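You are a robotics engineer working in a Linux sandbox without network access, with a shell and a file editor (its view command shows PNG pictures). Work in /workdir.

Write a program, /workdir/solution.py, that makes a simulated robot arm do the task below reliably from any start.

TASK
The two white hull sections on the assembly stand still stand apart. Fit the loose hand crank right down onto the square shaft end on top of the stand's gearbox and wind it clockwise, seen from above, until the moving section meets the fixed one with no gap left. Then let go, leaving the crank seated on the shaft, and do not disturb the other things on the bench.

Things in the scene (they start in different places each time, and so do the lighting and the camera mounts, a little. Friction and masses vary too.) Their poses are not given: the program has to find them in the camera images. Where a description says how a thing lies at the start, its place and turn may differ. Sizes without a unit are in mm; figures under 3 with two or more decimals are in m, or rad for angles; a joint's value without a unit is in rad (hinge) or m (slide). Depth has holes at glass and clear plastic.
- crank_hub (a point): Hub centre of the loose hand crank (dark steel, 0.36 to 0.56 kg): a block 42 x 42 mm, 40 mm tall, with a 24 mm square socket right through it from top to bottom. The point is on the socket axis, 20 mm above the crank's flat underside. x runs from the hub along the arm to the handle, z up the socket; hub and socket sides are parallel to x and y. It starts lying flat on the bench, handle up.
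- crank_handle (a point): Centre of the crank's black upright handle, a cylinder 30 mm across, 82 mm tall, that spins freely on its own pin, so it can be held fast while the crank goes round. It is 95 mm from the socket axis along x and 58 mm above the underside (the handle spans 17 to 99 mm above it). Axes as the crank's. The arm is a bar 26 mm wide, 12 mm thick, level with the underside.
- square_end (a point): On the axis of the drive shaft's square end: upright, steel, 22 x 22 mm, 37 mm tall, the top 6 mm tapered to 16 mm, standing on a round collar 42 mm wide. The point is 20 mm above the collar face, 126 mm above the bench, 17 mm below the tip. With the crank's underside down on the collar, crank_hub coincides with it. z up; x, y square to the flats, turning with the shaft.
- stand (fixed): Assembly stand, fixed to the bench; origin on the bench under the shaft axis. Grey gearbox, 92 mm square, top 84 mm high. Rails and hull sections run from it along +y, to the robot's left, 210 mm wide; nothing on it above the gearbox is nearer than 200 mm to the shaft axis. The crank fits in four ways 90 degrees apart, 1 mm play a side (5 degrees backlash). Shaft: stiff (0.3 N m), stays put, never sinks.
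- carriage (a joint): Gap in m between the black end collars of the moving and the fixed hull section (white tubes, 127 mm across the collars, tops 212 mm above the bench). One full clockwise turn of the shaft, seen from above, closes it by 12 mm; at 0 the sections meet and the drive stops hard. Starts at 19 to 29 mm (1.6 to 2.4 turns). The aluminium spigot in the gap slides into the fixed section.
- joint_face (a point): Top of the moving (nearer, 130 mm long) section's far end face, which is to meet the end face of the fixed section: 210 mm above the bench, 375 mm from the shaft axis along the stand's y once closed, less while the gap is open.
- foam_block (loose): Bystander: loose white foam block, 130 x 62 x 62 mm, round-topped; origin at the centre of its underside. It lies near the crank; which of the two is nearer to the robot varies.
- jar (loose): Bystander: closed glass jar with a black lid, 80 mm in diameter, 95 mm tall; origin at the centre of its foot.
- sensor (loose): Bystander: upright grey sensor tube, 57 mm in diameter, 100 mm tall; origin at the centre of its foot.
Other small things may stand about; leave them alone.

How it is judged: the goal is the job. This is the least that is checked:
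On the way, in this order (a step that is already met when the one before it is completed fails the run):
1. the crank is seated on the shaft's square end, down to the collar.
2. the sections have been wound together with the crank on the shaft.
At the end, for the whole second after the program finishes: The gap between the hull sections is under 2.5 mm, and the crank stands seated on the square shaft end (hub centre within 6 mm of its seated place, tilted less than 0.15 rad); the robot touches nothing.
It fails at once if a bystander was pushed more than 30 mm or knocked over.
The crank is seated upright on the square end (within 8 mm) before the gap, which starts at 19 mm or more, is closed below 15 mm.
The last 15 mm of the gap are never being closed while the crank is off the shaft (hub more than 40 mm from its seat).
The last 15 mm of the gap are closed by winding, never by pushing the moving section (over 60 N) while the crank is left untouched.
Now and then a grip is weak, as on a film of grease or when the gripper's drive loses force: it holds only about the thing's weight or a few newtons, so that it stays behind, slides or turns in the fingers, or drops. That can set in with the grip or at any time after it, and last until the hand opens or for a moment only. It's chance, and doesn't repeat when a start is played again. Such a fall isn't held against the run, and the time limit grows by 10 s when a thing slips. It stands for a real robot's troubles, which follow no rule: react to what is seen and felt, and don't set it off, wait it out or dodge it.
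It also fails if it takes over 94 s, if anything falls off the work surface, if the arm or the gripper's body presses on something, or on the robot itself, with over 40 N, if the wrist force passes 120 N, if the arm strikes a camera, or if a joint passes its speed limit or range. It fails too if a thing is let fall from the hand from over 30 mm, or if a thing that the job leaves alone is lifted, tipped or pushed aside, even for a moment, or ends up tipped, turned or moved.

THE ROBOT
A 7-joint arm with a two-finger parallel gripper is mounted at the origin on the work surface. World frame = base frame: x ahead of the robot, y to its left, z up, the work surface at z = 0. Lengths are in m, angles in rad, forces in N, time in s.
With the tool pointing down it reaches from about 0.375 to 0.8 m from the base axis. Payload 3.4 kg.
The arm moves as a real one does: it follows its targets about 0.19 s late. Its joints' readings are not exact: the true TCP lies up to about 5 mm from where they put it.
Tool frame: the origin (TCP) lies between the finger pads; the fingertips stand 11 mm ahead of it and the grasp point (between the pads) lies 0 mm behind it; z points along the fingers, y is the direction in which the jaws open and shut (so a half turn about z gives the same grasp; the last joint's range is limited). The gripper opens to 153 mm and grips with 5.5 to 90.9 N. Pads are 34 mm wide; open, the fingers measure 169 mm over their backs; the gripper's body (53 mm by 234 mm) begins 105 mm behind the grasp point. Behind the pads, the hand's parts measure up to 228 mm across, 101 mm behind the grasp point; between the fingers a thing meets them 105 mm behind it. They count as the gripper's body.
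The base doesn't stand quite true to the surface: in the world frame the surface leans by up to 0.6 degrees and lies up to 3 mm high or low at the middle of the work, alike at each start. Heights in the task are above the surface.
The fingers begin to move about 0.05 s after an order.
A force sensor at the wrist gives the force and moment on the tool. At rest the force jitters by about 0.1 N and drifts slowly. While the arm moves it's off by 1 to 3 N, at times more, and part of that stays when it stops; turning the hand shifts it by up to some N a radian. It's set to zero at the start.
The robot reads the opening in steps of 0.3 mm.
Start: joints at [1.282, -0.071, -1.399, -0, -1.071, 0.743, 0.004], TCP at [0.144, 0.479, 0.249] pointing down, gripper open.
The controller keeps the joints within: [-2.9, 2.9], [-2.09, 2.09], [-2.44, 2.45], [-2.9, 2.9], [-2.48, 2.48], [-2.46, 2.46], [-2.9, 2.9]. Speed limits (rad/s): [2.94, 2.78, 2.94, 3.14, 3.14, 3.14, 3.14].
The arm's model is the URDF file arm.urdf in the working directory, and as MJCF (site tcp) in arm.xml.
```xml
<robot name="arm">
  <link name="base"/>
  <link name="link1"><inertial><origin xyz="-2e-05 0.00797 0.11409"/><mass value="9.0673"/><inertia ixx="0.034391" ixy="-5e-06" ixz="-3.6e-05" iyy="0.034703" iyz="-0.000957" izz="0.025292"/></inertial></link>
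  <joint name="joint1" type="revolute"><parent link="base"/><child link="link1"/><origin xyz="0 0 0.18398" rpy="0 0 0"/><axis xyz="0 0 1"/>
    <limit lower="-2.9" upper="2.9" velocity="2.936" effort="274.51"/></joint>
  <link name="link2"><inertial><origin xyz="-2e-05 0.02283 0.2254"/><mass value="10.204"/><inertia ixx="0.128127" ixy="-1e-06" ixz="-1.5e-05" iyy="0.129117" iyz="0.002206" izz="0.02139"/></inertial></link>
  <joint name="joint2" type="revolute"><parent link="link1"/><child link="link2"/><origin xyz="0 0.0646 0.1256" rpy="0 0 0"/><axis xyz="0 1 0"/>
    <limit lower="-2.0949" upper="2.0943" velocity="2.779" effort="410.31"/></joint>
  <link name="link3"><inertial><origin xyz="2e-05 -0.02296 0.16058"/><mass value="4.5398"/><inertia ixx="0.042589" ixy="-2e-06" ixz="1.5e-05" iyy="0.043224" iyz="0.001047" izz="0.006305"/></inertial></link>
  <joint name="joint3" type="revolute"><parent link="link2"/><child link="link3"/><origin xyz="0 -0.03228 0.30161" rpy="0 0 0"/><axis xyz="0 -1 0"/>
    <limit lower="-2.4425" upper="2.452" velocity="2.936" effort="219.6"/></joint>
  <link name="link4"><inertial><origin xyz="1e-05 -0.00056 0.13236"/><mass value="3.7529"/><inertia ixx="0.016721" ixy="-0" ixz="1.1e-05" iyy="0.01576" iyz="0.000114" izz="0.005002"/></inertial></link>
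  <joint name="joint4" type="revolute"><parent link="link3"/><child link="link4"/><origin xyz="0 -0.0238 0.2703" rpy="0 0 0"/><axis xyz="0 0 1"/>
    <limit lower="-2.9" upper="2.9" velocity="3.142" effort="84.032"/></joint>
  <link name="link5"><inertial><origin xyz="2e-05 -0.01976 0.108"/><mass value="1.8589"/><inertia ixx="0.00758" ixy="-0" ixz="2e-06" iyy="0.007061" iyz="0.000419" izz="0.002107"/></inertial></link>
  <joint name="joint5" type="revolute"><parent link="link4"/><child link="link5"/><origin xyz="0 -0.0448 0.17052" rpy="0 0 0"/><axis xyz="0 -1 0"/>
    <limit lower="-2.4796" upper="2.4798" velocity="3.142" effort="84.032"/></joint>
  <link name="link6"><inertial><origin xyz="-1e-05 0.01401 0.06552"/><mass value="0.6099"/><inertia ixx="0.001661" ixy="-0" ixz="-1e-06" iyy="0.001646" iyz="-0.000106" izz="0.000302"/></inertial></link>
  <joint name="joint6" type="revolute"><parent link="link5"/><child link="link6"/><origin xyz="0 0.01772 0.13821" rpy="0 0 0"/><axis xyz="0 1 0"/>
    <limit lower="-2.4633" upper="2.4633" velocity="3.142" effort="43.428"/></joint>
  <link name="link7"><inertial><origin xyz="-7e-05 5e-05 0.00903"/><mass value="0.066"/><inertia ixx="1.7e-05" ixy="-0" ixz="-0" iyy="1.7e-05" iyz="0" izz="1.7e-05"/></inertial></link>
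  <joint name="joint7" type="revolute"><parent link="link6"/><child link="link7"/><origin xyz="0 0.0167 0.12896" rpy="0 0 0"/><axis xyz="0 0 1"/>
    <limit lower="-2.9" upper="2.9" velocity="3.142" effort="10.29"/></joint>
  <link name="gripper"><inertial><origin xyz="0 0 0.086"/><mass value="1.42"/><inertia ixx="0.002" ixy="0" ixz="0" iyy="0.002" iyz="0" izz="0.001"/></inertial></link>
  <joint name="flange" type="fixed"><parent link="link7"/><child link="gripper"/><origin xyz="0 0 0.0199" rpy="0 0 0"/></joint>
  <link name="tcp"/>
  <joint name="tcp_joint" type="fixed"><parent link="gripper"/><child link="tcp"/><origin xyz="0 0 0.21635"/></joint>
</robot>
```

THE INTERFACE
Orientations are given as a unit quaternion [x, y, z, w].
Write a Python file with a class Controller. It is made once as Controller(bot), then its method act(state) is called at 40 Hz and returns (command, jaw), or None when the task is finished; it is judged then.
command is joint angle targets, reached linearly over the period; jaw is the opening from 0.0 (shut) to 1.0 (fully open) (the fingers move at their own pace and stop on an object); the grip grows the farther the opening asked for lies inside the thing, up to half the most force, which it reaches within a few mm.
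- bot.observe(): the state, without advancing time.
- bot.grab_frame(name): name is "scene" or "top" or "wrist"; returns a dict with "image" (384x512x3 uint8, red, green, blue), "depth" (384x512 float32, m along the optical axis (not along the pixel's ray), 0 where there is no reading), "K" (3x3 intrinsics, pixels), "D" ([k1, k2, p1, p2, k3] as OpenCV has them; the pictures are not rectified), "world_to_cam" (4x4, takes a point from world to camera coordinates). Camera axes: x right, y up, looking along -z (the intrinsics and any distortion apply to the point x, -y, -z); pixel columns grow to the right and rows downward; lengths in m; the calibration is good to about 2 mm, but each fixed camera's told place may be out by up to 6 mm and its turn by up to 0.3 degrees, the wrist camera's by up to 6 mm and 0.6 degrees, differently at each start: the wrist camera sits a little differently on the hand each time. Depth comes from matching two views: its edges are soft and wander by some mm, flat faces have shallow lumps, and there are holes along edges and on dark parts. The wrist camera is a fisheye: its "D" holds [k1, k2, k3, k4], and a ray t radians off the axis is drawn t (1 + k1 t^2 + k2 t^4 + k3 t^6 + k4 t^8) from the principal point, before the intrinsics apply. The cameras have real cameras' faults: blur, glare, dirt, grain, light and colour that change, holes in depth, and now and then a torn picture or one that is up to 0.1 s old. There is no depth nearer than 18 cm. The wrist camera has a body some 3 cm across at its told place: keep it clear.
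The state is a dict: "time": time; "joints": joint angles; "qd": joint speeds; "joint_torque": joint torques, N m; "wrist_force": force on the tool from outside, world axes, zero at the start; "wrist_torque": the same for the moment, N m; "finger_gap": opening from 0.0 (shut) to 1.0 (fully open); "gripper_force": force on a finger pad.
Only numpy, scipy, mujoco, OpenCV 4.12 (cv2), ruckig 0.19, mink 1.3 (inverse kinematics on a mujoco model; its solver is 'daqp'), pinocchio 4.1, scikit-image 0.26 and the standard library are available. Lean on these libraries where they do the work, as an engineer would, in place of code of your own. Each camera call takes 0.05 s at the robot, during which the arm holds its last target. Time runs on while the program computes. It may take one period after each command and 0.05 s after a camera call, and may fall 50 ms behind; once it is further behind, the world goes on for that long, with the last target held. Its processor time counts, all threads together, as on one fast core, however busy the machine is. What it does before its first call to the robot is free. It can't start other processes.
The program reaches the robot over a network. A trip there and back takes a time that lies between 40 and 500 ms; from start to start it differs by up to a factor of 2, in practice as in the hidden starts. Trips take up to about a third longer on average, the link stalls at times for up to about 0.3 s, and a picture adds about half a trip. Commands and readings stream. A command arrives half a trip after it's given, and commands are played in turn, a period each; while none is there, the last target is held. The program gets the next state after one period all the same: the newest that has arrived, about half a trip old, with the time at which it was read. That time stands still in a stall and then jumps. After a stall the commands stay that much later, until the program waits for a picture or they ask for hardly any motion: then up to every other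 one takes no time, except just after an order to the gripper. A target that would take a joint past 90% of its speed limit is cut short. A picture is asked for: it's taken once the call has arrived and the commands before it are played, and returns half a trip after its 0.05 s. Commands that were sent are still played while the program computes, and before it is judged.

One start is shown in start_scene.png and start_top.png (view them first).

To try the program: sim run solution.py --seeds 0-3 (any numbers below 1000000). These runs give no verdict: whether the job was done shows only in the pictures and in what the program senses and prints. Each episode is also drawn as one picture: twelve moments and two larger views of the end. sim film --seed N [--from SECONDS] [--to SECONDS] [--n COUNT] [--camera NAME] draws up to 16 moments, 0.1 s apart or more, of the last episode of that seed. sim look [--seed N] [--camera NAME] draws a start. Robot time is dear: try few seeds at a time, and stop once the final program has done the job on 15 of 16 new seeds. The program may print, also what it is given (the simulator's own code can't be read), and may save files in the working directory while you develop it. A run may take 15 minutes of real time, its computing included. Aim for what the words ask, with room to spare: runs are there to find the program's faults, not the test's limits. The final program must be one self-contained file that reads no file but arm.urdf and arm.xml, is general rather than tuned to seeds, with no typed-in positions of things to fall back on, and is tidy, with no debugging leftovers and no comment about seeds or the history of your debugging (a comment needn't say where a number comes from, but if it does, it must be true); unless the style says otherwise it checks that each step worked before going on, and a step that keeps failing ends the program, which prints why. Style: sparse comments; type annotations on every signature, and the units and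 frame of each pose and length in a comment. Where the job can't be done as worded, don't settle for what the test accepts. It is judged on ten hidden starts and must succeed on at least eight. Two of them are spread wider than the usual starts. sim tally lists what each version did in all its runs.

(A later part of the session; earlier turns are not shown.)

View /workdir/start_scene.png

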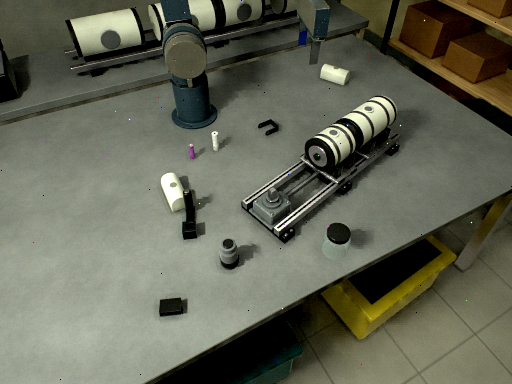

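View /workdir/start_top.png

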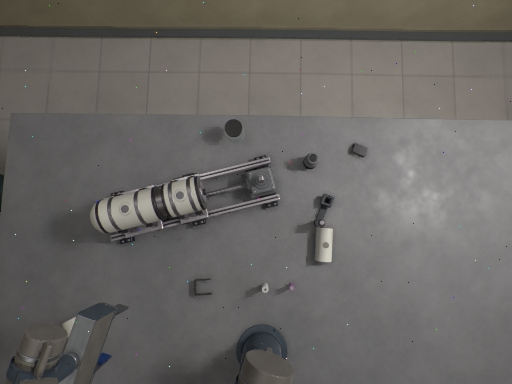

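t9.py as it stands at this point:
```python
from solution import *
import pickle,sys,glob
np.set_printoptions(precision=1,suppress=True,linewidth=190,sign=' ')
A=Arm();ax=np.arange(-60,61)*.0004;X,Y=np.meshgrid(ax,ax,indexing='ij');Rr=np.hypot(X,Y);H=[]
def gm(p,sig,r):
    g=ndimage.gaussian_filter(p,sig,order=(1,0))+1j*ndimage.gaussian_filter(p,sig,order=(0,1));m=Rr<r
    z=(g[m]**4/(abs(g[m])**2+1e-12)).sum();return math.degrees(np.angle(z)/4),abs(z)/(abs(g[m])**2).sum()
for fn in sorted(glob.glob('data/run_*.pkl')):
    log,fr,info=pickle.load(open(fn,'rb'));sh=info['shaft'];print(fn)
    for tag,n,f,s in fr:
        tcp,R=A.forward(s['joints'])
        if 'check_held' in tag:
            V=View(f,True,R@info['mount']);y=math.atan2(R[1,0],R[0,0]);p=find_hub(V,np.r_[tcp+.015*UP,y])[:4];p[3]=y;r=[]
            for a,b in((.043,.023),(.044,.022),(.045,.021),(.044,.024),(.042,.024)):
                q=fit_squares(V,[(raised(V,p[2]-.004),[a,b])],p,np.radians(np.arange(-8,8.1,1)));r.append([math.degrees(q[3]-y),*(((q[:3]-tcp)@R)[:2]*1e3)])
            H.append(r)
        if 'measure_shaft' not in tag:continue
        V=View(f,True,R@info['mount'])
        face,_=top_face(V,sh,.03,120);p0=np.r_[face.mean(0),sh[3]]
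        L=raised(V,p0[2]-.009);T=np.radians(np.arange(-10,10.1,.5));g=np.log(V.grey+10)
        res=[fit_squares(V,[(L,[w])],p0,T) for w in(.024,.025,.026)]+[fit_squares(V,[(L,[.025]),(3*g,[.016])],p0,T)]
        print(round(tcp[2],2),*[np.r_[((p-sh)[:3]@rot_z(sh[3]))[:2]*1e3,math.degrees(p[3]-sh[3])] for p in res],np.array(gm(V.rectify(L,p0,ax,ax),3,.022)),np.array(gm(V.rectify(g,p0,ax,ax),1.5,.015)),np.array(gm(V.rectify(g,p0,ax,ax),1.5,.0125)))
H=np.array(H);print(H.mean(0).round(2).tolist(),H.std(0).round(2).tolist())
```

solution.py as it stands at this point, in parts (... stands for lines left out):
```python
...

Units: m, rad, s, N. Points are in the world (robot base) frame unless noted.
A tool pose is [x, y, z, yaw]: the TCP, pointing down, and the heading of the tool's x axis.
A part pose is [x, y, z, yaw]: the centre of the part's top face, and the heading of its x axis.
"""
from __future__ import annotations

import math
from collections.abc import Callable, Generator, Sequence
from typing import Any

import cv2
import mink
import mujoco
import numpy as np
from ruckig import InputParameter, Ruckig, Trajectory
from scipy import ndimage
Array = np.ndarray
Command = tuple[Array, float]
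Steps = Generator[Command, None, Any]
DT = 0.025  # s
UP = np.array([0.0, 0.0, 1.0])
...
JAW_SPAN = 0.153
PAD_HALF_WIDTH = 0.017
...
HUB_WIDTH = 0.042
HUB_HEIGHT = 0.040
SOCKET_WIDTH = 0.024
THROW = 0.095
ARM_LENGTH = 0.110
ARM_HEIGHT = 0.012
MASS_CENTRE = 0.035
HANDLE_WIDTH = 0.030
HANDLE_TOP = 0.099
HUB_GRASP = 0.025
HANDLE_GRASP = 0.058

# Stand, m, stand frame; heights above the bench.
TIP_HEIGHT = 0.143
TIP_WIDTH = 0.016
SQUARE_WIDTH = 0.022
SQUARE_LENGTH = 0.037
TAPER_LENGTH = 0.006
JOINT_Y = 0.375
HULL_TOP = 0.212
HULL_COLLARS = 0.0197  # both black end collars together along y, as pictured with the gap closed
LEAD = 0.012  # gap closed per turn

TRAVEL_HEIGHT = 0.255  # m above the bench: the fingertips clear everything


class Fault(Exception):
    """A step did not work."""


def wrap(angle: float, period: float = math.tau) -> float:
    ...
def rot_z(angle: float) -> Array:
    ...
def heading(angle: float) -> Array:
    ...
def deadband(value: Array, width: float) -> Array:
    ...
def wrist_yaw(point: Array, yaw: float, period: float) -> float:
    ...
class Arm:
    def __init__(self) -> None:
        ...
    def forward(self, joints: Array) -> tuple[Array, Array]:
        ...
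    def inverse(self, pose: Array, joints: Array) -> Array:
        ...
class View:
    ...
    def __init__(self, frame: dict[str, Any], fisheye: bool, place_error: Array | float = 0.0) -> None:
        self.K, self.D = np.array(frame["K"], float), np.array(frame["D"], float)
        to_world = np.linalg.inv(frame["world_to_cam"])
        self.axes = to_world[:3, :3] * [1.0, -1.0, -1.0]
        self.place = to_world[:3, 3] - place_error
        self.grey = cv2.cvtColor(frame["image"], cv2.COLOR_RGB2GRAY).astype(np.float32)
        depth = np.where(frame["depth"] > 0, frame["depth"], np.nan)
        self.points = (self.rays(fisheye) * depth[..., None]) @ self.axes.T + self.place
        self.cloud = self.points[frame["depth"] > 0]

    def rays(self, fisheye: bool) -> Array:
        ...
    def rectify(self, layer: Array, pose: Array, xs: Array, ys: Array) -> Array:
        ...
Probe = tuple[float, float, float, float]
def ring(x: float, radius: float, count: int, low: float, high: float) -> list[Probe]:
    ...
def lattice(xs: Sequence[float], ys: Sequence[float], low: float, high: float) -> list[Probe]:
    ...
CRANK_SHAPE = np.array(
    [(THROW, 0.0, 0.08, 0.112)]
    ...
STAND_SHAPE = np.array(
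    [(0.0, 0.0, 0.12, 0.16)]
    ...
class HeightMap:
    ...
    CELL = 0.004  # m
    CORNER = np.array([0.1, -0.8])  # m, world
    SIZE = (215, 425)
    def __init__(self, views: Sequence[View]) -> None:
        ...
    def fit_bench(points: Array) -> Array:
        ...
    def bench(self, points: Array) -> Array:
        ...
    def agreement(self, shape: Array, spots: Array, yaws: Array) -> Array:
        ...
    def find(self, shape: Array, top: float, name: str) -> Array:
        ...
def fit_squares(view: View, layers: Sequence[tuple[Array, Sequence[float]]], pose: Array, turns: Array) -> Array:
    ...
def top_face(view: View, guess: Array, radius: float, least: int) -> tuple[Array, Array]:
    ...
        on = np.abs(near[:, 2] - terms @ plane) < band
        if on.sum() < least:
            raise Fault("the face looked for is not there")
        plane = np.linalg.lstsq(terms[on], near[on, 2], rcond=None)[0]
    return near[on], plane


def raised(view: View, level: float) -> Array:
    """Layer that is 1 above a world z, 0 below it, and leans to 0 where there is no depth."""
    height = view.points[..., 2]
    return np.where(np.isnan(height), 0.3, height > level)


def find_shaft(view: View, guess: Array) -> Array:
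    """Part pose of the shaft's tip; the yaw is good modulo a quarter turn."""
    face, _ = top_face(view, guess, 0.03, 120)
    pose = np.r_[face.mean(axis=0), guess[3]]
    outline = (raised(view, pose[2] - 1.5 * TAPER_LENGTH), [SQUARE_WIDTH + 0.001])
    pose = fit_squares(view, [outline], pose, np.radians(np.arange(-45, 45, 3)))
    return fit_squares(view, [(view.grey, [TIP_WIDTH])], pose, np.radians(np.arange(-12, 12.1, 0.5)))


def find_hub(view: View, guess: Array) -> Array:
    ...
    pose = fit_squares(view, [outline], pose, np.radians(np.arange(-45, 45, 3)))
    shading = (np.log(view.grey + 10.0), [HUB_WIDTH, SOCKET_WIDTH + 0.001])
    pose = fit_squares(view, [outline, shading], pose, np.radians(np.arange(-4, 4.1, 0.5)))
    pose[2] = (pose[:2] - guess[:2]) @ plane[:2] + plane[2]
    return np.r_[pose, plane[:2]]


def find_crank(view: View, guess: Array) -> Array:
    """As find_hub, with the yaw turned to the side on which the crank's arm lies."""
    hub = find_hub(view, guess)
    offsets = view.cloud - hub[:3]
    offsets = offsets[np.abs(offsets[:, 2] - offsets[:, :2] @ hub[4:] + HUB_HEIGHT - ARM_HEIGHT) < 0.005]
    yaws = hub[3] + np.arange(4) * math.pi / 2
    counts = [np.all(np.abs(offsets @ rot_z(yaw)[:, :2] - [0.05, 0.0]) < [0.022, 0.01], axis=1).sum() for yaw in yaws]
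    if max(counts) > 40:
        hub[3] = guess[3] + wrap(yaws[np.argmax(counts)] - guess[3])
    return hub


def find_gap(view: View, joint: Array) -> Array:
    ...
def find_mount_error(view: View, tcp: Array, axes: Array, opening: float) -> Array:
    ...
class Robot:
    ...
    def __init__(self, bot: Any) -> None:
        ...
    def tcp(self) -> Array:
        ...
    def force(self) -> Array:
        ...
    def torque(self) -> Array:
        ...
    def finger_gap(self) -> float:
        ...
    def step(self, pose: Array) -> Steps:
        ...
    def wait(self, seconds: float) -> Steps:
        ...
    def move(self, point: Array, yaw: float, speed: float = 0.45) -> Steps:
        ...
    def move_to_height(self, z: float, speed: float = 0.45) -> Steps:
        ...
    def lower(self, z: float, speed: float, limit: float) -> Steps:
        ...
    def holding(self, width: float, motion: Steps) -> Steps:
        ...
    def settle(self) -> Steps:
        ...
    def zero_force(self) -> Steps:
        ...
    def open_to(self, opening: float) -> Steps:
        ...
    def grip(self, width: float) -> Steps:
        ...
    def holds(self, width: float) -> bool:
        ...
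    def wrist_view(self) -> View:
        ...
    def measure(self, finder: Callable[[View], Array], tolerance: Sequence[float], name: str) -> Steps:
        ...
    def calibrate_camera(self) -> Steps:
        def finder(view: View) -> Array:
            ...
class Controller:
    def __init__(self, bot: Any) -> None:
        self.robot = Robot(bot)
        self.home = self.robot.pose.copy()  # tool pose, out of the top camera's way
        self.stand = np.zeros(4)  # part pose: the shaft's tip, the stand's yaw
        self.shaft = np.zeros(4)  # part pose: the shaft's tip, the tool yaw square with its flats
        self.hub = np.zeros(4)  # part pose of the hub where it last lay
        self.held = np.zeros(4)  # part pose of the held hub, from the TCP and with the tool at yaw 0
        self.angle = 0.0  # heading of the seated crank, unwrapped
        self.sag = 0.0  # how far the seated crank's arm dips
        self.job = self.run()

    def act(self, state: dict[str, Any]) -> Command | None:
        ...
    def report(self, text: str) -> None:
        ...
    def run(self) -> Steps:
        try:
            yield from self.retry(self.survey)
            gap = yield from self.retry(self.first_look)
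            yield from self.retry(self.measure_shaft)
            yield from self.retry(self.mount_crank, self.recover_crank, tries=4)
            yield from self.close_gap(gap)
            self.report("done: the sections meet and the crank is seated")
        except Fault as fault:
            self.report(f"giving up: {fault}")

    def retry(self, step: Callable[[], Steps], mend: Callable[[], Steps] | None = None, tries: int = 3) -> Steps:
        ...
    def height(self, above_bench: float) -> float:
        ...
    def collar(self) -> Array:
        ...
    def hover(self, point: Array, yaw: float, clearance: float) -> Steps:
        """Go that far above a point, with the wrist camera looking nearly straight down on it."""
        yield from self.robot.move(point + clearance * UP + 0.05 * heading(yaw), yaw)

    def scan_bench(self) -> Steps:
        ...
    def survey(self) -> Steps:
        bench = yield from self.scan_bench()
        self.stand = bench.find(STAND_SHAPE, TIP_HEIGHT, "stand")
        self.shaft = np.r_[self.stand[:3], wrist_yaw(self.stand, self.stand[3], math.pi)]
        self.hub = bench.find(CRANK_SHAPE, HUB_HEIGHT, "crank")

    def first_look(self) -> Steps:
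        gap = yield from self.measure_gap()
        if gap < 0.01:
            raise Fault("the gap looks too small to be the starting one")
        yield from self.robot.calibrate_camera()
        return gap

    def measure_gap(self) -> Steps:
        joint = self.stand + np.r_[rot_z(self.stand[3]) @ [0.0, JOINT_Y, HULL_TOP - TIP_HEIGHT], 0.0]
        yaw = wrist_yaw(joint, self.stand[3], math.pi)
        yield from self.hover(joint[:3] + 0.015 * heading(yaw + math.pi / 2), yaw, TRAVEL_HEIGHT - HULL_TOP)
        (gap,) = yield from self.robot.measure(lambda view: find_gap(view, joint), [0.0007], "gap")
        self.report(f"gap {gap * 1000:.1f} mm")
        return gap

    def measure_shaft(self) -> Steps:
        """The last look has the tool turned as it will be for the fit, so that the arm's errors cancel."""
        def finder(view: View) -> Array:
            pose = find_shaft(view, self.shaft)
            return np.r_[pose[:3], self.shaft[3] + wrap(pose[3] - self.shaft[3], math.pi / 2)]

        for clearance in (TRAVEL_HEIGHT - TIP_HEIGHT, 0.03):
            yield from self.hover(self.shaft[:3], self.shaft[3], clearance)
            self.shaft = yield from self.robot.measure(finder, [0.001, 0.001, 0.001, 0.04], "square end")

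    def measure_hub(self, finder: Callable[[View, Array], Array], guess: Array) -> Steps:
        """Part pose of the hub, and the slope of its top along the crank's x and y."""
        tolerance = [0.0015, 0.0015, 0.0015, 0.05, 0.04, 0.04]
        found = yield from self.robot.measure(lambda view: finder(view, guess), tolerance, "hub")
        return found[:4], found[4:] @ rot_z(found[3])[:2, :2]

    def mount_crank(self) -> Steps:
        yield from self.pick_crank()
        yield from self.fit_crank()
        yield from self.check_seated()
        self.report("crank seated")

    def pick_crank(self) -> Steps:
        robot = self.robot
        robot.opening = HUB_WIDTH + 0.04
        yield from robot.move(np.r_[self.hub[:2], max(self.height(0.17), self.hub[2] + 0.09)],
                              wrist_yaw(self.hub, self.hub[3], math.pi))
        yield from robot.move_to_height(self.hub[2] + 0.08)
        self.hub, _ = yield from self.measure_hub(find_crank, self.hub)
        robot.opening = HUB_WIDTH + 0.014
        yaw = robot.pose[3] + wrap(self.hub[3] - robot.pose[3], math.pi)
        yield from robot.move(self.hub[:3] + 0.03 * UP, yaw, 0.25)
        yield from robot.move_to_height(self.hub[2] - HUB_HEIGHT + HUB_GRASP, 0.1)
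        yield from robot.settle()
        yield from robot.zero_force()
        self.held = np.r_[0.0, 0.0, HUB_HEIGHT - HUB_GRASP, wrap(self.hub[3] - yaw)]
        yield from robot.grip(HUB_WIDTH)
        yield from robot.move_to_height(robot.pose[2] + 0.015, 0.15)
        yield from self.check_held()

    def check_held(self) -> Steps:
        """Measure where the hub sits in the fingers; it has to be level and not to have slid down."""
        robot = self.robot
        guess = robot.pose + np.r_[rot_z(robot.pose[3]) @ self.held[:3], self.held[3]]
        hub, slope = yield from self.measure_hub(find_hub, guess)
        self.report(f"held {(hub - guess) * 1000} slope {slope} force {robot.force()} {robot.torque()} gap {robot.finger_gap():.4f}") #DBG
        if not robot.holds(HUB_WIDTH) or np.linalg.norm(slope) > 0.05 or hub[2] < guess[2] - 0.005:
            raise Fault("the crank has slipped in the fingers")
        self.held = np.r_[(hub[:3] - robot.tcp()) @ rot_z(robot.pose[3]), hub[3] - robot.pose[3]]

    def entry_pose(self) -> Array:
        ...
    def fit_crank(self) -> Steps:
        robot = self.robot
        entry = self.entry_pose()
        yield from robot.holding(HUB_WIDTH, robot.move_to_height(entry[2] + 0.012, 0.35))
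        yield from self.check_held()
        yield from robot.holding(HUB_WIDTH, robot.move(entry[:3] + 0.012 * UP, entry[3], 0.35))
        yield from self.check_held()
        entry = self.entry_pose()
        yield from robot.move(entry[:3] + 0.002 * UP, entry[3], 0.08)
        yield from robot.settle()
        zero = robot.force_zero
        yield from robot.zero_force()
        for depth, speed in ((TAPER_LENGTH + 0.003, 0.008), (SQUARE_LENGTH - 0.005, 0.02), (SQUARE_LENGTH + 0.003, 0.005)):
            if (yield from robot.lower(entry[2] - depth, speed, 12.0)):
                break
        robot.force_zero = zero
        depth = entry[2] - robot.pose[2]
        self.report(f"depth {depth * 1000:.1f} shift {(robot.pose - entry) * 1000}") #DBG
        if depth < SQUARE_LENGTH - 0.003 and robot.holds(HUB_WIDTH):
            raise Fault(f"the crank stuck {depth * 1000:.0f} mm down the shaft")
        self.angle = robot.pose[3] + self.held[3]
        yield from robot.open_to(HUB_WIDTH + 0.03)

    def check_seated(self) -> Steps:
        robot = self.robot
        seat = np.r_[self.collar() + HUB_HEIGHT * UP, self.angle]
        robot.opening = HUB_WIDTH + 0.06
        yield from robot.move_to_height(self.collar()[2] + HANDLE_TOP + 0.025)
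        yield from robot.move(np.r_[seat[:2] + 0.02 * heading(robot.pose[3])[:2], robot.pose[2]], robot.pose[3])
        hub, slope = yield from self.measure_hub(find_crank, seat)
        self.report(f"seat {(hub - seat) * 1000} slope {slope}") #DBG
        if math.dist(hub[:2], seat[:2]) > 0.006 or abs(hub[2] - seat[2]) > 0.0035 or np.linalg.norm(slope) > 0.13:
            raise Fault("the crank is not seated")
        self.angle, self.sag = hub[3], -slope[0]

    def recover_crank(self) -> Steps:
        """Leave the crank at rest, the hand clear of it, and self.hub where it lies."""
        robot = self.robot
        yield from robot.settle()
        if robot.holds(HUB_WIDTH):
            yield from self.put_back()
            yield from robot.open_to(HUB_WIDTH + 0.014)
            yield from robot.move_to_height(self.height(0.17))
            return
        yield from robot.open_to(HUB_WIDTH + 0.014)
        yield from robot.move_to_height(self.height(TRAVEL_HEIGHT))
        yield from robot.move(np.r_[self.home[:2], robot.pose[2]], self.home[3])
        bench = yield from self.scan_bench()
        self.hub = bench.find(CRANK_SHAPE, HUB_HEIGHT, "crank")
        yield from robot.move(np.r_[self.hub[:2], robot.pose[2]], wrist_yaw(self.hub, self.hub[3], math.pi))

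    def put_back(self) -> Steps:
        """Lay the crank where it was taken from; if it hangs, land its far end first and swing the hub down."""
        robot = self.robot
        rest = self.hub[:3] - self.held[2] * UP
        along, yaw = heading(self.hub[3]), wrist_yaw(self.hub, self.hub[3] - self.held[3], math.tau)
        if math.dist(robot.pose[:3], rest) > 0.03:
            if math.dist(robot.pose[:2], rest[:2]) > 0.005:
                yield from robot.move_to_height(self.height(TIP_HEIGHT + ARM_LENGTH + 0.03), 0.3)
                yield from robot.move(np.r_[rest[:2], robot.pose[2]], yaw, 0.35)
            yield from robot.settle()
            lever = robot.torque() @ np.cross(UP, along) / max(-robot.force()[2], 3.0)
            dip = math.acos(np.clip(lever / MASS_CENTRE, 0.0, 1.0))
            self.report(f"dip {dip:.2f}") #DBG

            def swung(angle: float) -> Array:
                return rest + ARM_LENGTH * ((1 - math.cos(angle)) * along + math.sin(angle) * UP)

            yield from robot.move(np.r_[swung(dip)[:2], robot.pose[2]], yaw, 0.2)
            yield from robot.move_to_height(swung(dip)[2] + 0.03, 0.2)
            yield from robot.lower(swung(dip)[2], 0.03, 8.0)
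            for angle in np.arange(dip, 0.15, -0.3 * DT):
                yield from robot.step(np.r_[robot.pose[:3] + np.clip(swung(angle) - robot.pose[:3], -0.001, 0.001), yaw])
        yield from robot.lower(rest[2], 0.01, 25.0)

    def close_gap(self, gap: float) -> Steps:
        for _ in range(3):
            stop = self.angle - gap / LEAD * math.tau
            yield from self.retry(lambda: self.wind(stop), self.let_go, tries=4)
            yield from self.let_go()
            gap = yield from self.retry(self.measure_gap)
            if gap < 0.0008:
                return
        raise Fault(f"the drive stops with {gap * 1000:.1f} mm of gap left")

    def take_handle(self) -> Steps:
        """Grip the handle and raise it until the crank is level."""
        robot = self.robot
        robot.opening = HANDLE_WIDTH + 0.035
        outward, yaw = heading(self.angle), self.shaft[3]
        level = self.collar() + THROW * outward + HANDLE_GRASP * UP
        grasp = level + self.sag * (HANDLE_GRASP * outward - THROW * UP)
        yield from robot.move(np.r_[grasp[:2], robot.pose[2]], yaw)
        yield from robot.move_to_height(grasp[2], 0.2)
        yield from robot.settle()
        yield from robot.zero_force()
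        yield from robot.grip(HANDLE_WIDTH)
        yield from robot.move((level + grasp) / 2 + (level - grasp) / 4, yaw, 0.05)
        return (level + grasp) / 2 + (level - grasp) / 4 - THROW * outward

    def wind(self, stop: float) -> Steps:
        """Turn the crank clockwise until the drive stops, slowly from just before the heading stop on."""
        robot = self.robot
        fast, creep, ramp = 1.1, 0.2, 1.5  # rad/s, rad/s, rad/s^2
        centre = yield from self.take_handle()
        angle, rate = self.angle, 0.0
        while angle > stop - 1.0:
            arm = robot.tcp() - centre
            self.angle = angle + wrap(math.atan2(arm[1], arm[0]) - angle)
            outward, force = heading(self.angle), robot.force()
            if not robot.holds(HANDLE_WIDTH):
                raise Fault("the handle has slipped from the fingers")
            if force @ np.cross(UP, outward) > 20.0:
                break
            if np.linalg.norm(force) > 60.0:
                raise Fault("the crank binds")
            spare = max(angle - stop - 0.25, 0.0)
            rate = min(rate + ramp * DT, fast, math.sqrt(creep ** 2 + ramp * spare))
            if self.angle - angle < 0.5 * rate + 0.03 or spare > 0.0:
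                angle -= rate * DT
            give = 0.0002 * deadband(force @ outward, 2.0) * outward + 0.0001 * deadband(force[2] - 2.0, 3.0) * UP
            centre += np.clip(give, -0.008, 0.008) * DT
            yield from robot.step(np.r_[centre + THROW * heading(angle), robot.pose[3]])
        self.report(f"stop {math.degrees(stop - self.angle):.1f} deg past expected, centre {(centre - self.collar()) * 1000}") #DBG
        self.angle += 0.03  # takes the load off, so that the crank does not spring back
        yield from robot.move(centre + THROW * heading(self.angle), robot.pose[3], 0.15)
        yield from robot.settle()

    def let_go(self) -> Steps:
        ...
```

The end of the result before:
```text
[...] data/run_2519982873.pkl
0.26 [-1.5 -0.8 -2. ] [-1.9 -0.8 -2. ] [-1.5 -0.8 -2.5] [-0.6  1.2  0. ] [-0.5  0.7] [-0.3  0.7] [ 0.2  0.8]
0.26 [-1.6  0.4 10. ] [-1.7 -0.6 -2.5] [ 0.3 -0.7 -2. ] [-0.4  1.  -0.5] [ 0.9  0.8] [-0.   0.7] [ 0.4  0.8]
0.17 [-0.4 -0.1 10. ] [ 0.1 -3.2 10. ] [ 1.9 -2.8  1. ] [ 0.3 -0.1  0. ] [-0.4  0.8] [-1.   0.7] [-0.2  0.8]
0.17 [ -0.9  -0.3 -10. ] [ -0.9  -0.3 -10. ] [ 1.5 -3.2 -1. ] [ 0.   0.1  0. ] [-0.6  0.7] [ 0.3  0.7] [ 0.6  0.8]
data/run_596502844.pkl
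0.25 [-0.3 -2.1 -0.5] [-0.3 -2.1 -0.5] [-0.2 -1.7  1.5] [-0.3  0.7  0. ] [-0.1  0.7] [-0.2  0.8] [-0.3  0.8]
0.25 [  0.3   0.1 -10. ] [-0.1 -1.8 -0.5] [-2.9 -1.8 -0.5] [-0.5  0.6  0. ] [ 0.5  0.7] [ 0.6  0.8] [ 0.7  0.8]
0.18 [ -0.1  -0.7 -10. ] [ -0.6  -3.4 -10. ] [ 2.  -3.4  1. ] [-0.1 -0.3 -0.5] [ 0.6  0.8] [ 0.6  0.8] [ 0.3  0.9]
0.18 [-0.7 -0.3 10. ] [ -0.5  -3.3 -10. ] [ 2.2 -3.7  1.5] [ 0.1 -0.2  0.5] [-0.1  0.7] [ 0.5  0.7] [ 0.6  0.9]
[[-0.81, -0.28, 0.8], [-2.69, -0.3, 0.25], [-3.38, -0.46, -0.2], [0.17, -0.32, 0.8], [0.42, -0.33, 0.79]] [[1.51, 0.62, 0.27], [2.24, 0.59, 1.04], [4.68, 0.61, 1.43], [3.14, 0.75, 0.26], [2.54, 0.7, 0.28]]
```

```bash
cd /workdir; python - <<'E'
s=open('solution.py').read()
def rep(a,b):
    global s
    assert s.count(a)==1,(s.count(a),a)
    s=s.replace(a,b)
def between(a,b,new):
    global s
    i=s.index(a);j=s.index(b,i);s=s[:i]+new+s[j:]
between('def raised(','def find_crank(','''def raised(view: View, origin: Array, slope: Array) -> Array:
    """Layer that is 1 above a plane, 0 below it, and leans to 0 where there is no depth."""
    height = (view.points - origin) @ np.r_[-slope, 1.0]
    return np.where(np.isnan(height), 0.3, height > 0.0)


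def square_yaw(view: View, layers: Sequence[tuple[Array, float, float]], pose: Array) -> float:
    """Mean edge heading, modulo a quarter turn, round a part pose; layers are (picture, blur, radius), in m."""
    step = 0.0004  # m
    axis = np.arange(-80, 81) * step
    total = 0j
    for layer, blur, radius in layers:
        patch = view.rectify(layer, pose, axis, axis)
        along, across = (ndimage.gaussian_filter(patch, blur / step, order=order) for order in ((1, 0), (0, 1)))
        edges = (along + 1j * across)[np.hypot(axis[:, None], axis) < radius]
        total += np.average(np.exp(4j * np.angle(edges)), weights=np.abs(edges) ** 2 + 1e-12)
    return pose[3] + np.angle(total) / 4


def find_shaft(view: View, guess: Array) -> Array:
    """Part pose of the shaft's tip, with the yaw nearest to the guess."""
    face, plane = top_face(view, guess, 0.03, 120)
    pose = np.r_[face.mean(axis=0), guess[3]]
    outline = raised(view, pose[:3] - 1.5 * TAPER_LENGTH * UP, np.zeros(2))
    pose[3] = square_yaw(view, [(outline, 0.0012, 0.022), (view.shade, 0.0006, 0.0125)], pose)
    return pose


def find_hub(view: View, guess: Array) -> Array:
    """Part pose of the hub, then the slope (dz/dx, dz/dy) of its top."""
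    face, plane = top_face(view, guess, 0.042, 300)
    pose = np.r_[np.percentile(face, [3, 97], axis=0).mean(axis=0), guess[3]]
    outline = raised(view, face.mean(axis=0) - 0.004 * UP, plane[:2])
    pose[3] = square_yaw(view, [(outline, 0.0012, 0.03)], pose)
    layers = [(outline, [HUB_WIDTH + 0.001, SOCKET_WIDTH - 0.001]), (view.shade, [HUB_WIDTH, SOCKET_WIDTH + 0.001])]
    pose = fit_squares(view, layers, pose, np.radians(np.arange(-5, 5.1, 0.5)))
    pose[2] = (pose[:2] - guess[:2]) @ plane[:2] + plane[2]
    return np.r_[pose, plane[:2]]


''')
rep("face, plane = top_face(view, guess, 0.03, 120)","face, _ = top_face(view, guess, 0.03, 120)")
rep('''        depth = np.where(frame''','''        self.shade = np.log(self.grey + 10.0)
        depth = np.where(frame''')
rep("TIP_WIDTH = 0.016\nSQUARE_WIDTH = 0.022\n","")
rep("TRAVEL_HEIGHT = 0.255  # m above the bench: the fingertips clear everything","TRAVEL_HEIGHT = 0.255  # m, TCP above the bench: the fingertips clear everything\nREACH = 0.78  # m from the base axis, at that height")
rep("        self.home = self.robot.pose.copy()  # tool pose, out of the top camera's way\n","")
rep("        self.hub = np.zeros(4)  # part pose of the hub where it last lay\n","        self.hub = np.zeros(4)  # part pose of the hub where it last lay\n        self.spot = np.zeros(4)  # part pose of the hub where it last lay on the bench\n")
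rep('''        yield from self.robot.move(point + clearance * UP + 0.05 * heading(yaw), yaw)
''','''        target = point + clearance * UP + 0.05 * heading(yaw)
        target[:2] *= min(1.0, REACH / math.hypot(*target[:2]))
        yield from self.robot.move(target, yaw)
''')
rep('''        self.hub = bench.find(CRANK_SHAPE, HUB_HEIGHT, "crank")

''','''        self.hub = bench.find(CRANK_SHAPE, HUB_HEIGHT, "crank")

''')
between('    def measure_gap(','    def measure_hub(','''    def hover_over_joint(self) -> Steps:
        """Returns the part pose of the fixed section's end face."""
        joint = self.stand + np.r_[rot_z(self.stand[3]) @ [0.0, JOINT_Y, HULL_TOP - TIP_HEIGHT], 0.0]
        yaw = wrist_yaw(joint, self.stand[3], math.pi)
        yield from self.hover(joint[:3] + 0.015 * heading(yaw + math.pi / 2), yaw, TRAVEL_HEIGHT - HULL_TOP)
        return joint

    def measure_gap(self) -> Steps:
        joint = yield from self.hover_over_joint()
        (gap,) = yield from self.robot.measure(lambda view: find_gap(view, joint), [0.0007], "gap")
        self.report(f"gap {gap * 1000:.1f} mm")
        return gap

    def measure_shaft(self) -> Steps:
        """The last look has the tool turned as it will be for the fit, so that the arm's errors cancel."""
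        for clearance in (TRAVEL_HEIGHT - TIP_HEIGHT, 0.03):
            yield from self.hover(self.shaft[:3], self.shaft[3], clearance)
            self.shaft = yield from self.robot.measure(lambda view: find_shaft(view, self.shaft),
                                                       [0.001, 0.001, 0.001, 0.04], "square end")

''')
between('    def mount_crank(','    def check_held(','''    def is_seated(self, hub: Array) -> bool:
        offset = hub[:3] - self.collar() - HUB_HEIGHT * UP
        return math.hypot(*offset[:2]) < 0.008 and abs(offset[2]) < 0.0035

    def mount_crank(self) -> Steps:
        if not self.is_seated(self.hub):
            yield from self.pick_crank()
            yield from self.fit_crank()
        yield from self.check_seated()
        self.report("crank seated")

    def pick_crank(self) -> Steps:
        robot = self.robot
        robot.opening = HUB_WIDTH + 0.04
        yield from robot.move(np.r_[self.hub[:2], max(self.height(0.17), self.hub[2] + 0.08)],
                              wrist_yaw(self.hub, self.hub[3], math.pi))
        yield from robot.move_to_height(self.hub[2] + 0.08)
        self.hub, _ = yield from self.measure_hub(find_crank, self.hub)
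        if self.hub[2] < self.height(HUB_HEIGHT + 0.012):
            self.spot = self.hub
        robot.opening = HUB_WIDTH + 0.012
        yaw = robot.pose[3] + wrap(self.hub[3] - robot.pose[3], math.pi)
        yield from robot.move(np.r_[self.hub[:2], robot.pose[2]], yaw, 0.25)
        yield from robot.move_to_height(self.hub[2] + 0.015, 0.25)
        yield from robot.move_to_height(self.hub[2] - HUB_HEIGHT + HUB_GRASP, 0.1)
        yield from robot.settle()
        yield from robot.zero_force()
        self.held = np.r_[0.0, 0.0, HUB_HEIGHT - HUB_GRASP, wrap(self.hub[3] - yaw)]
        yield from robot.grip(HUB_WIDTH)
        yield from robot.move_to_height(robot.pose[2] + 0.015, 0.15)
        yield from self.check_held()

''')
rep("guess = robot.pose + np.r_[rot_z","yield from robot.settle()\n        guess = robot.pose + np.r_[rot_z") if 0 else None
rep("or hub[2] < guess[2] - 0.005:","or hub[2] < guess[2] - 0.006:")
between('''        entry = self.entry_pose()
        yield from robot.move(entry[:3] + 0.002''','        for depth, speed in','''        entry, zero = self.entry_pose(), robot.force_zero
        yield from robot.zero_force()
        yield from robot.move(entry[:3] + 0.003 * UP, entry[3], 0.06)
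        yield from robot.wait(0.2)
''')
between('        if math.dist(hub[:2], seat[:2])','    def put_back(','''        if not self.is_seated(hub) or np.linalg.norm(slope) > 0.13:
            raise Fault("the crank is not seated")
        self.angle, self.sag = hub[3], -slope[0]

    def recover_crank(self) -> Steps:
        """Leave the crank at rest, the hand clear of it, and self.hub where it lies."""
        robot = self.robot
        yield from robot.settle()
        if robot.holds(HUB_WIDTH):
            yield from self.put_back()
        yield from robot.open_to(HUB_WIDTH + 0.012)
        yield from robot.move_to_height(max(robot.pose[2], self.height(0.17)))
        for place in (robot.pose, self.spot):
            if math.dist(place[:2], self.spot[:2]) < 0.03:
                pass
        yield from self.retry(self.search_crank, tries=2)

    def search_crank(self) -> Steps:
        robot = self.robot
        robot.opening = HUB_WIDTH + 0.06
        if math.dist(robot.pose[:2], self.spot[:2]) < 0.03:
            guesses = [self.spot]
        else:
            yield from robot.move_to_height(self.height(TRAVEL_HEIGHT))
            yield from self.hover(self.shaft[:3], self.shaft[3], TRAVEL_HEIGHT - TIP_HEIGHT)
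            guesses = [self.shaft + [0.0, 0.0, rise, 0.0] for rise in (0.03, 0.008)]
        for guess in guesses:
            with contextlib.suppress(Fault):
                self.hub, _ = yield from self.measure_hub(find_crank, guess)
                self.angle = self.hub[3]
                return
        yield from robot.move_to_height(self.height(TRAVEL_HEIGHT))
        yield from self.hover_over_joint()
        self.hub = (yield from self.scan_bench()).find(CRANK_SHAPE, HUB_HEIGHT, "crank")
        yield from self.measure_shaft()

''')
rep('''        for place in (robot.pose, self.spot):
            if math.dist(place[:2], self.spot[:2]) < 0.03:
                pass
        yield from self.retry(self.search_crank, tries=2)
''','''        yield from self.search_crank()
''')
rep("import math\n","import contextlib\nimport math\n")
rep('''        rest = self.hub[:3] - self.held[2] * UP
        along, yaw = heading(self.hub[3]), wrist_yaw(self.hub, self.hub[3] - self.held[3], math.tau)''','''        rest = self.spot[:3] - self.held[2] * UP
        along, yaw = heading(self.spot[3]), wrist_yaw(self.spot, self.spot[3] - self.held[3], math.tau)''')
rep('''    if max(counts) > 40:
        hub[3] = guess[3] + wrap(yaws[np.argmax(counts)] - guess[3])
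''','''    if max(counts) < 40:
        raise Fault("the crank's arm is not there")
    hub[3] = guess[3] + wrap(yaws[np.argmax(counts)] - guess[3])
''')
between('    def close_gap(','    def wind(','''    def close_gap(self, gap: float) -> Steps:
        stop = self.angle - gap / LEAD * math.tau
        for _ in range(5):
            try:
                yield from self.wind(stop)
            except Fault as fault:
                self.report(f"letting go to grip again: {fault}")
                yield from self.let_go()
                continue
            yield from self.let_go()
            gap = yield from self.retry(self.measure_gap)
            if gap < 0.0008:
                return
            stop = self.angle - gap / LEAD * math.tau
        raise Fault("the gap does not close")

    def take_handle(self) -> Steps:
        """Grip the handle and take most of the sag out of the crank; returns the centre of the TCP's circle."""
        robot = self.robot
        robot.opening = HANDLE_WIDTH + 0.035
        outward, yaw = heading(self.angle), self.shaft[3]
        level = self.collar() + THROW * outward + HANDLE_GRASP * UP
        droop = self.sag * (HANDLE_GRASP * outward - THROW * UP)
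        yield from robot.move(np.r_[(level + droop)[:2], robot.pose[2]], yaw)
        yield from robot.move_to_height((level + droop)[2], 0.2)
        yield from robot.settle()
        yield from robot.zero_force()
        yield from robot.grip(HANDLE_WIDTH)
        yield from robot.move(level + droop / 4, yaw, 0.05)
        return robot.pose[:3] - THROW * outward

''')
rep("np.linalg.norm(force) > 60.0","np.linalg.norm(force) > 45.0")
open('solution.py','w').write(s)
E
cat > inj_tail.py <<'E'
_Dev = Controller
class Controller(_Dev):
    fired = {}
    def act(s, st):
        out = super().act(st)
        if out is None: return None
        tag = s.log[-1][0]; t = st['time']
        for key, (match, cond, dur, opening) in INJ.items():
            if key not in s.fired and match in tag and cond(s, t): s.fired[key] = t; print('inject', key, t)
            if key in s.fired and t < s.fired[key] + dur and s.robot.opening < opening: out = (out[0], opening / JAW_SPAN)
        return out
E
cat > t10.py <<'E'
from solution import *
import pickle,glob,time
np.set_printoptions(precision=1,suppress=True,linewidth=190,sign=' ')
A=Arm()
for fn in sorted(glob.glob('data/run_*.pkl')):
    log,fr,info=pickle.load(open(fn,'rb'));sh=info['shaft'];o={'S':[],'H':[],'C':[]}
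    for tag,n,f,s in fr:
        if n!='wrist':continue
        tcp,R=A.forward(s['joints']);V=View(f,True,R@info['mount']);y=math.atan2(R[1,0],R[0,0])
        if 'measure_shaft' in tag: p=find_shaft(V,sh);o['S'].append(math.degrees(p[3]-sh[3]))
        if 'check_held' in tag: p=find_hub(V,np.r_[tcp+.015*UP,y]);o['H'].append(math.degrees(p[3]-y))
        if 'check_seated' in tag or tag.endswith('pick_crank/measure_hub'):
            g=np.r_[sh[:3]+.003*UP,0] if 'seated' in tag else np.r_[tcp-.08*UP,0]
            hub=find_hub(V,g);offsets = V.cloud - hub[:3]
            offsets = offsets[np.abs(offsets[:, 2] - offsets[:, :2] @ hub[4:] + HUB_HEIGHT - ARM_HEIGHT) < 0.005]
            o['C'].append(sorted(int(np.all(np.abs(offsets @ rot_z(yaw)[:, :2] - [0.05, 0.0]) < [0.022, 0.01], axis=1).sum()) for yaw in hub[3] + np.arange(4) * math.pi / 2)[2:])
    print(np.array(o['S']),np.array(o['H']),o['C'])
E
python t10.py
```

```text
[-0.4 -1.1 -1.  -0.2] [ 0.8  0.1  0.3  0.3  0.7  0.1] [[3, 816], [5, 827], [0, 823], [0, 809], [0, 786], [0, 768]]
[ 0.4  0.2  0.3 -0.3] [-1.7 -1.8 -1.  -1.6 -0.8 -2. ] [[8, 1078], [4, 1082], [0, 1007], [0, 1005], [0, 991], [1, 992]]
[-0.1  0.6 -0.7 -0.1] [ 0.1 -0.4 -1.5 -1.8 -0.3 -0. ] [[3, 428], [2, 658], [0, 807], [0, 810], [1, 914], [1, 905]]
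[ 1.3  1.3  1.1  0.8] [ 0.9  0.5 -0.5 -1.1 -2.6 -0.9] [[1, 772], [5, 747], [0, 793], [0, 815], [0, 925], [0, 943]]
[-1.   0.3 -0.3 -0.1] [-1.6 -1.6  0.7 -0.2] [[0, 0], [0, 0], [0, 669], [0, 690], [3, 195], [0, 195]]
[-1.5 -1.3 -0.9 -0.1  0.2 -0.1 -0. ] [ 2.6  2.6  2.1  1.3  0.2  0.5] [[8, 1013], [6, 1024], [0, 996], [1, 1010], [1, 930], [0, 919]]
[-0.1  0.6 -0.3  0. ] [-0.4 -0.5  0.3 -2.5] [[0, 0], [0, 0], [0, 688], [0, 675], [3, 862], [3, 866]]
[-0.2  0.6  0.4  0.3] [-0.4 -0.3  2.   0.8 -0.3 -1.3 -2.9 -3.2  0.3 -0.5] [[5, 678], [5, 729], [5, 744], [4, 751], [0, 784], [0, 757], [0, 966], [0, 965]]
```

```bash
cd /workdir; python - <<'E'
s=open('solution.py').read()
a='''        self.held = np.r_[(hub[:3] - robot.tcp()) @ rot_z(robot.pose[3]), hub[3] - robot.pose[3]]
'''
assert a in s
s=s.replace(a,'''        room = max(robot.finger_gap() - HUB_WIDTH, 0.0003) / (2 * PAD_HALF_WIDTH)  # skew that the pads allow
        skew = wrap(hub[3] - robot.pose[3], math.pi)
        self.held = np.r_[(hub[:3] - robot.tcp()) @ rot_z(robot.pose[3]),
                          hub[3] - robot.pose[3] - deadband(skew, room)]
''')
open('solution.py','w').write(s)
E
mk(){ cat solution.py dev_tail.py inj_tail.py > $1; echo "$2" >> $1; }
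mk iA.py "INJ={'lift':('fit_crank/holding',lambda s,t:s.robot.tcp()[2]>.1,0.5,0.04195),'wind':('wind/step',lambda s,t:sum('wind/step' in l[0] for l in s.log[-300:])>150,0.35,0.036)}"
mk iB.py "INJ={'carry':('fit_crank/holding',lambda s,t:math.dist(s.robot.tcp()[:2],s.hub[:2])>.03,0.15,0.044)}"
mk iC.py "INJ={'hover':('fit_crank/zero_force',lambda s,t:True,0.15,0.044)}"
sim run iA.py --seeds 9; sim run iB.py --seeds 10; sim run iC.py --seeds 11
```

```text
seed 9: ran (55.47 s, 0.5 s of it while the program computed)
  peaks (forces smoothed over 0.04 s; joint_speed as a share of its limit): {'wrist_N': 28.01, 'joint_speed': 0.64}
  printed:
    data/run_8217102406.pkl
      2.8 s  gap 21.7 mm
     13.4 s  held [ -0.8829  -0.4351  -0.2061 -32.2264] slope [-0.0134  0.0068] force [ 0.0485 -0.1259 -4.0116] [ 0.1251 -0.1176  0.0021] gap 0.0424
    inject lift 14.1333
     15.1 s  held [ -0.4837   0.1716  -1.2101 -29.7821] slope [-0.0151  0.0034] force [ 0.1071  0.4573 -4.0316] [ 0.1103 -0.1275  0.0099] gap 0.0424
     17.1 s  held [ -0.708   -0.9268   0.6622 -53.8864] slope [-0.0141  0.0065] force [-3.291  -1.1788 -4.0578] [-0.0406 -0.1975 -0.0686] gap 0.0424
     22.4 s  depth 40.1 shift [ -0.     -0.    -40.125  -0.   ]
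     24.7 s  seat [ -0.6719   0.3632   1.1413 -14.3619] slope [-0.0816  0.0017]
     24.7 s  crank seated
    inject wind 31.575
     31.8 s  letting go to grip again: the handle has slipped from the fingers
     34.4 s  seat [ 1.5597 -2.428   1.1678 15.3944] slope [-0.059  -0.0012]
     48.3 s  stop 8.6 deg past expected, centre [ 0.4252 -1.241  56.9783]
     51.6 s  seat [ -0.8007  -1.2343   1.1535 143.6032] slope [-0.0648  0.0164]
     54.1 s  gap -0.1 mm
     54.1 s  done: the sections meet and the crank is seated
seed 9 drawn, picture: /workdir/pics/film_24_9.png
1 run
seed 10: ran (69.72 s, 1.43 s of it while the program computed)
  peaks (forces smoothed over 0.04 s; joint_speed as a share of its limit): {'wrist_N': 27.69, 'joint_speed': 0.4}
  printed:
    data/run_6037626604.pkl
      2.9 s  gap 20.8 mm
     13.8 s  held [ 0.5994  1.2605  0.057  -7.8106] slope [-0.0104 -0.0087] force [-0.1969  0.0698 -5.2519] [-0.2033  0.0059  0.0048] gap 0.0419
     15.5 s  held [-0.3349  0.389  -1.2918 19.1957] slope [-0.0107 -0.005 ] force [-0.0558  0.0617 -5.3843] [-0.2029  0.007  -0.0002] gap 0.0419
    inject carry 16.1333
     16.3 s  trying again: the fingers have lost their hold
     34.3 s  held [ 0.033   0.7674 -0.0159 12.4757] slope [-0.0113 -0.005 ] force [ 0.3141 -0.1121 -4.7264] [-0.1694 -0.0911 -0.0111] gap 0.0419
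     36.0 s  held [-0.9856  0.2711 -1.3579 14.2621] slope [-0.0087 -0.0035] force [ 0.417  -0.0683 -4.7893] [-0.1813 -0.1093  0.0001] gap 0.0419
     38.4 s  held [ -0.192   -0.4604   0.8578 -12.2932] slope [-0.0098 -0.0046] force [-2.5103  0.9616 -4.9134] [ 0.0448 -0.2488 -0.0697] gap 0.0419
     43.6 s  depth 37.4 shift [ -0.0002  -0.4307 -37.3637   0.    ]
     45.8 s  seat [-1.5645  0.16    1.1258 21.7862] slope [-0.0754 -0.001 ]
     45.8 s  crank seated
     62.0 s  stop 8.1 deg past expected, centre [-1.4012 -1.1948 55.6439]
     65.4 s  seat [  0.2464  -2.0737   1.0947 137.892 ] slope [-0.0729  0.0117]
     68.2 s  gap -0.0 mm
     68.2 s  done: the sections meet and the crank is seated
seed 10 drawn, picture: /workdir/pics/film_25_10.png
1 run
seed 11: ran (82.24 s, 1.17 s of it while the program computed)
  peaks (forces smoothed over 0.04 s; joint_speed as a share of its limit): {'wrist_N': 32.81, 'joint_speed': 0.5}
  printed:
    data/run_5318145584.pkl
      2.5 s  gap 23.5 mm
     13.3 s  held [ 0.3473  1.3255 -0.1263 81.0801] slope [ 0.0044 -0.0045] force [-0.1489  0.1173 -5.3958] [ 0.1748 -0.0042 -0.0027] gap 0.0419
     14.9 s  held [ -0.5809   0.8521  -1.3763 -20.544 ] slope [ 0.0023 -0.0094] force [-0.1188  0.4822 -5.1205] [ 0.1798 -0.0065 -0.0001] gap 0.0419
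     17.3 s  held [ 0.8774  0.6489  0.8811 26.4066] slope [ 0.0035 -0.0062] force [-1.951  -3.6011 -5.4848] [-0.0738  0.1569 -0.0011] gap 0.0419
    inject hover 16.9917
     21.2 s  depth 31.4 shift [  1.6608   0.1699 -31.3763   0.    ]
     21.2 s  trying again: the crank stuck 31 mm down the shaft
     24.3 s  dip 0.51
     37.3 s  held [ 0.4413  0.1053 -1.3536 53.8938] slope [-0.1067  0.0006] force [ 0.1352 -0.3694 -4.3622] [ 0.0083 -0.0584  0.0159] gap 0.0419
     37.3 s  trying again: the crank has slipped in the fingers
     46.0 s  held [  1.1936  -0.045   -0.0896 -13.747 ] slope [ 0.0045 -0.0061] force [ 0.1676  0.0753 -5.764 ] [ 0.177  -0.0118  0.0017] gap 0.0419
     47.6 s  held [-1.3714  1.093  -1.3715 -9.7668] slope [ 0.0027 -0.0084] force [ 0.1657  0.0754 -5.6957] [ 0.1728 -0.0143 -0.0048] gap 0.0419
     50.0 s  held [ 0.4519  0.268   0.9304 -2.2941] slope [ 0.0043 -0.0077] force [-1.8531 -3.3748 -5.6117] [-0.0832  0.1506 -0.0113] gap 0.0419
     55.2 s  depth 36.8 shift [  0.       0.     -36.8412   0.    ]
     57.3 s  seat [ 2.3427 -0.8644  1.4299 24.6246] slope [-0.0764 -0.0129]
     57.3 s  crank seated
     74.9 s  stop 10.8 deg past expected, centre [ 1.8112  0.7377 55.6531]
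     78.1 s  seat [  2.988   -0.0796   1.3818 102.9964] slope [-0.0794 -0.0097]
     80.8 s  gap -0.1 mm
     80.8 s  done: the sections meet and the crank is seated
seed 11 drawn, picture: /workdir/pics/film_26_11.png
1 run
```

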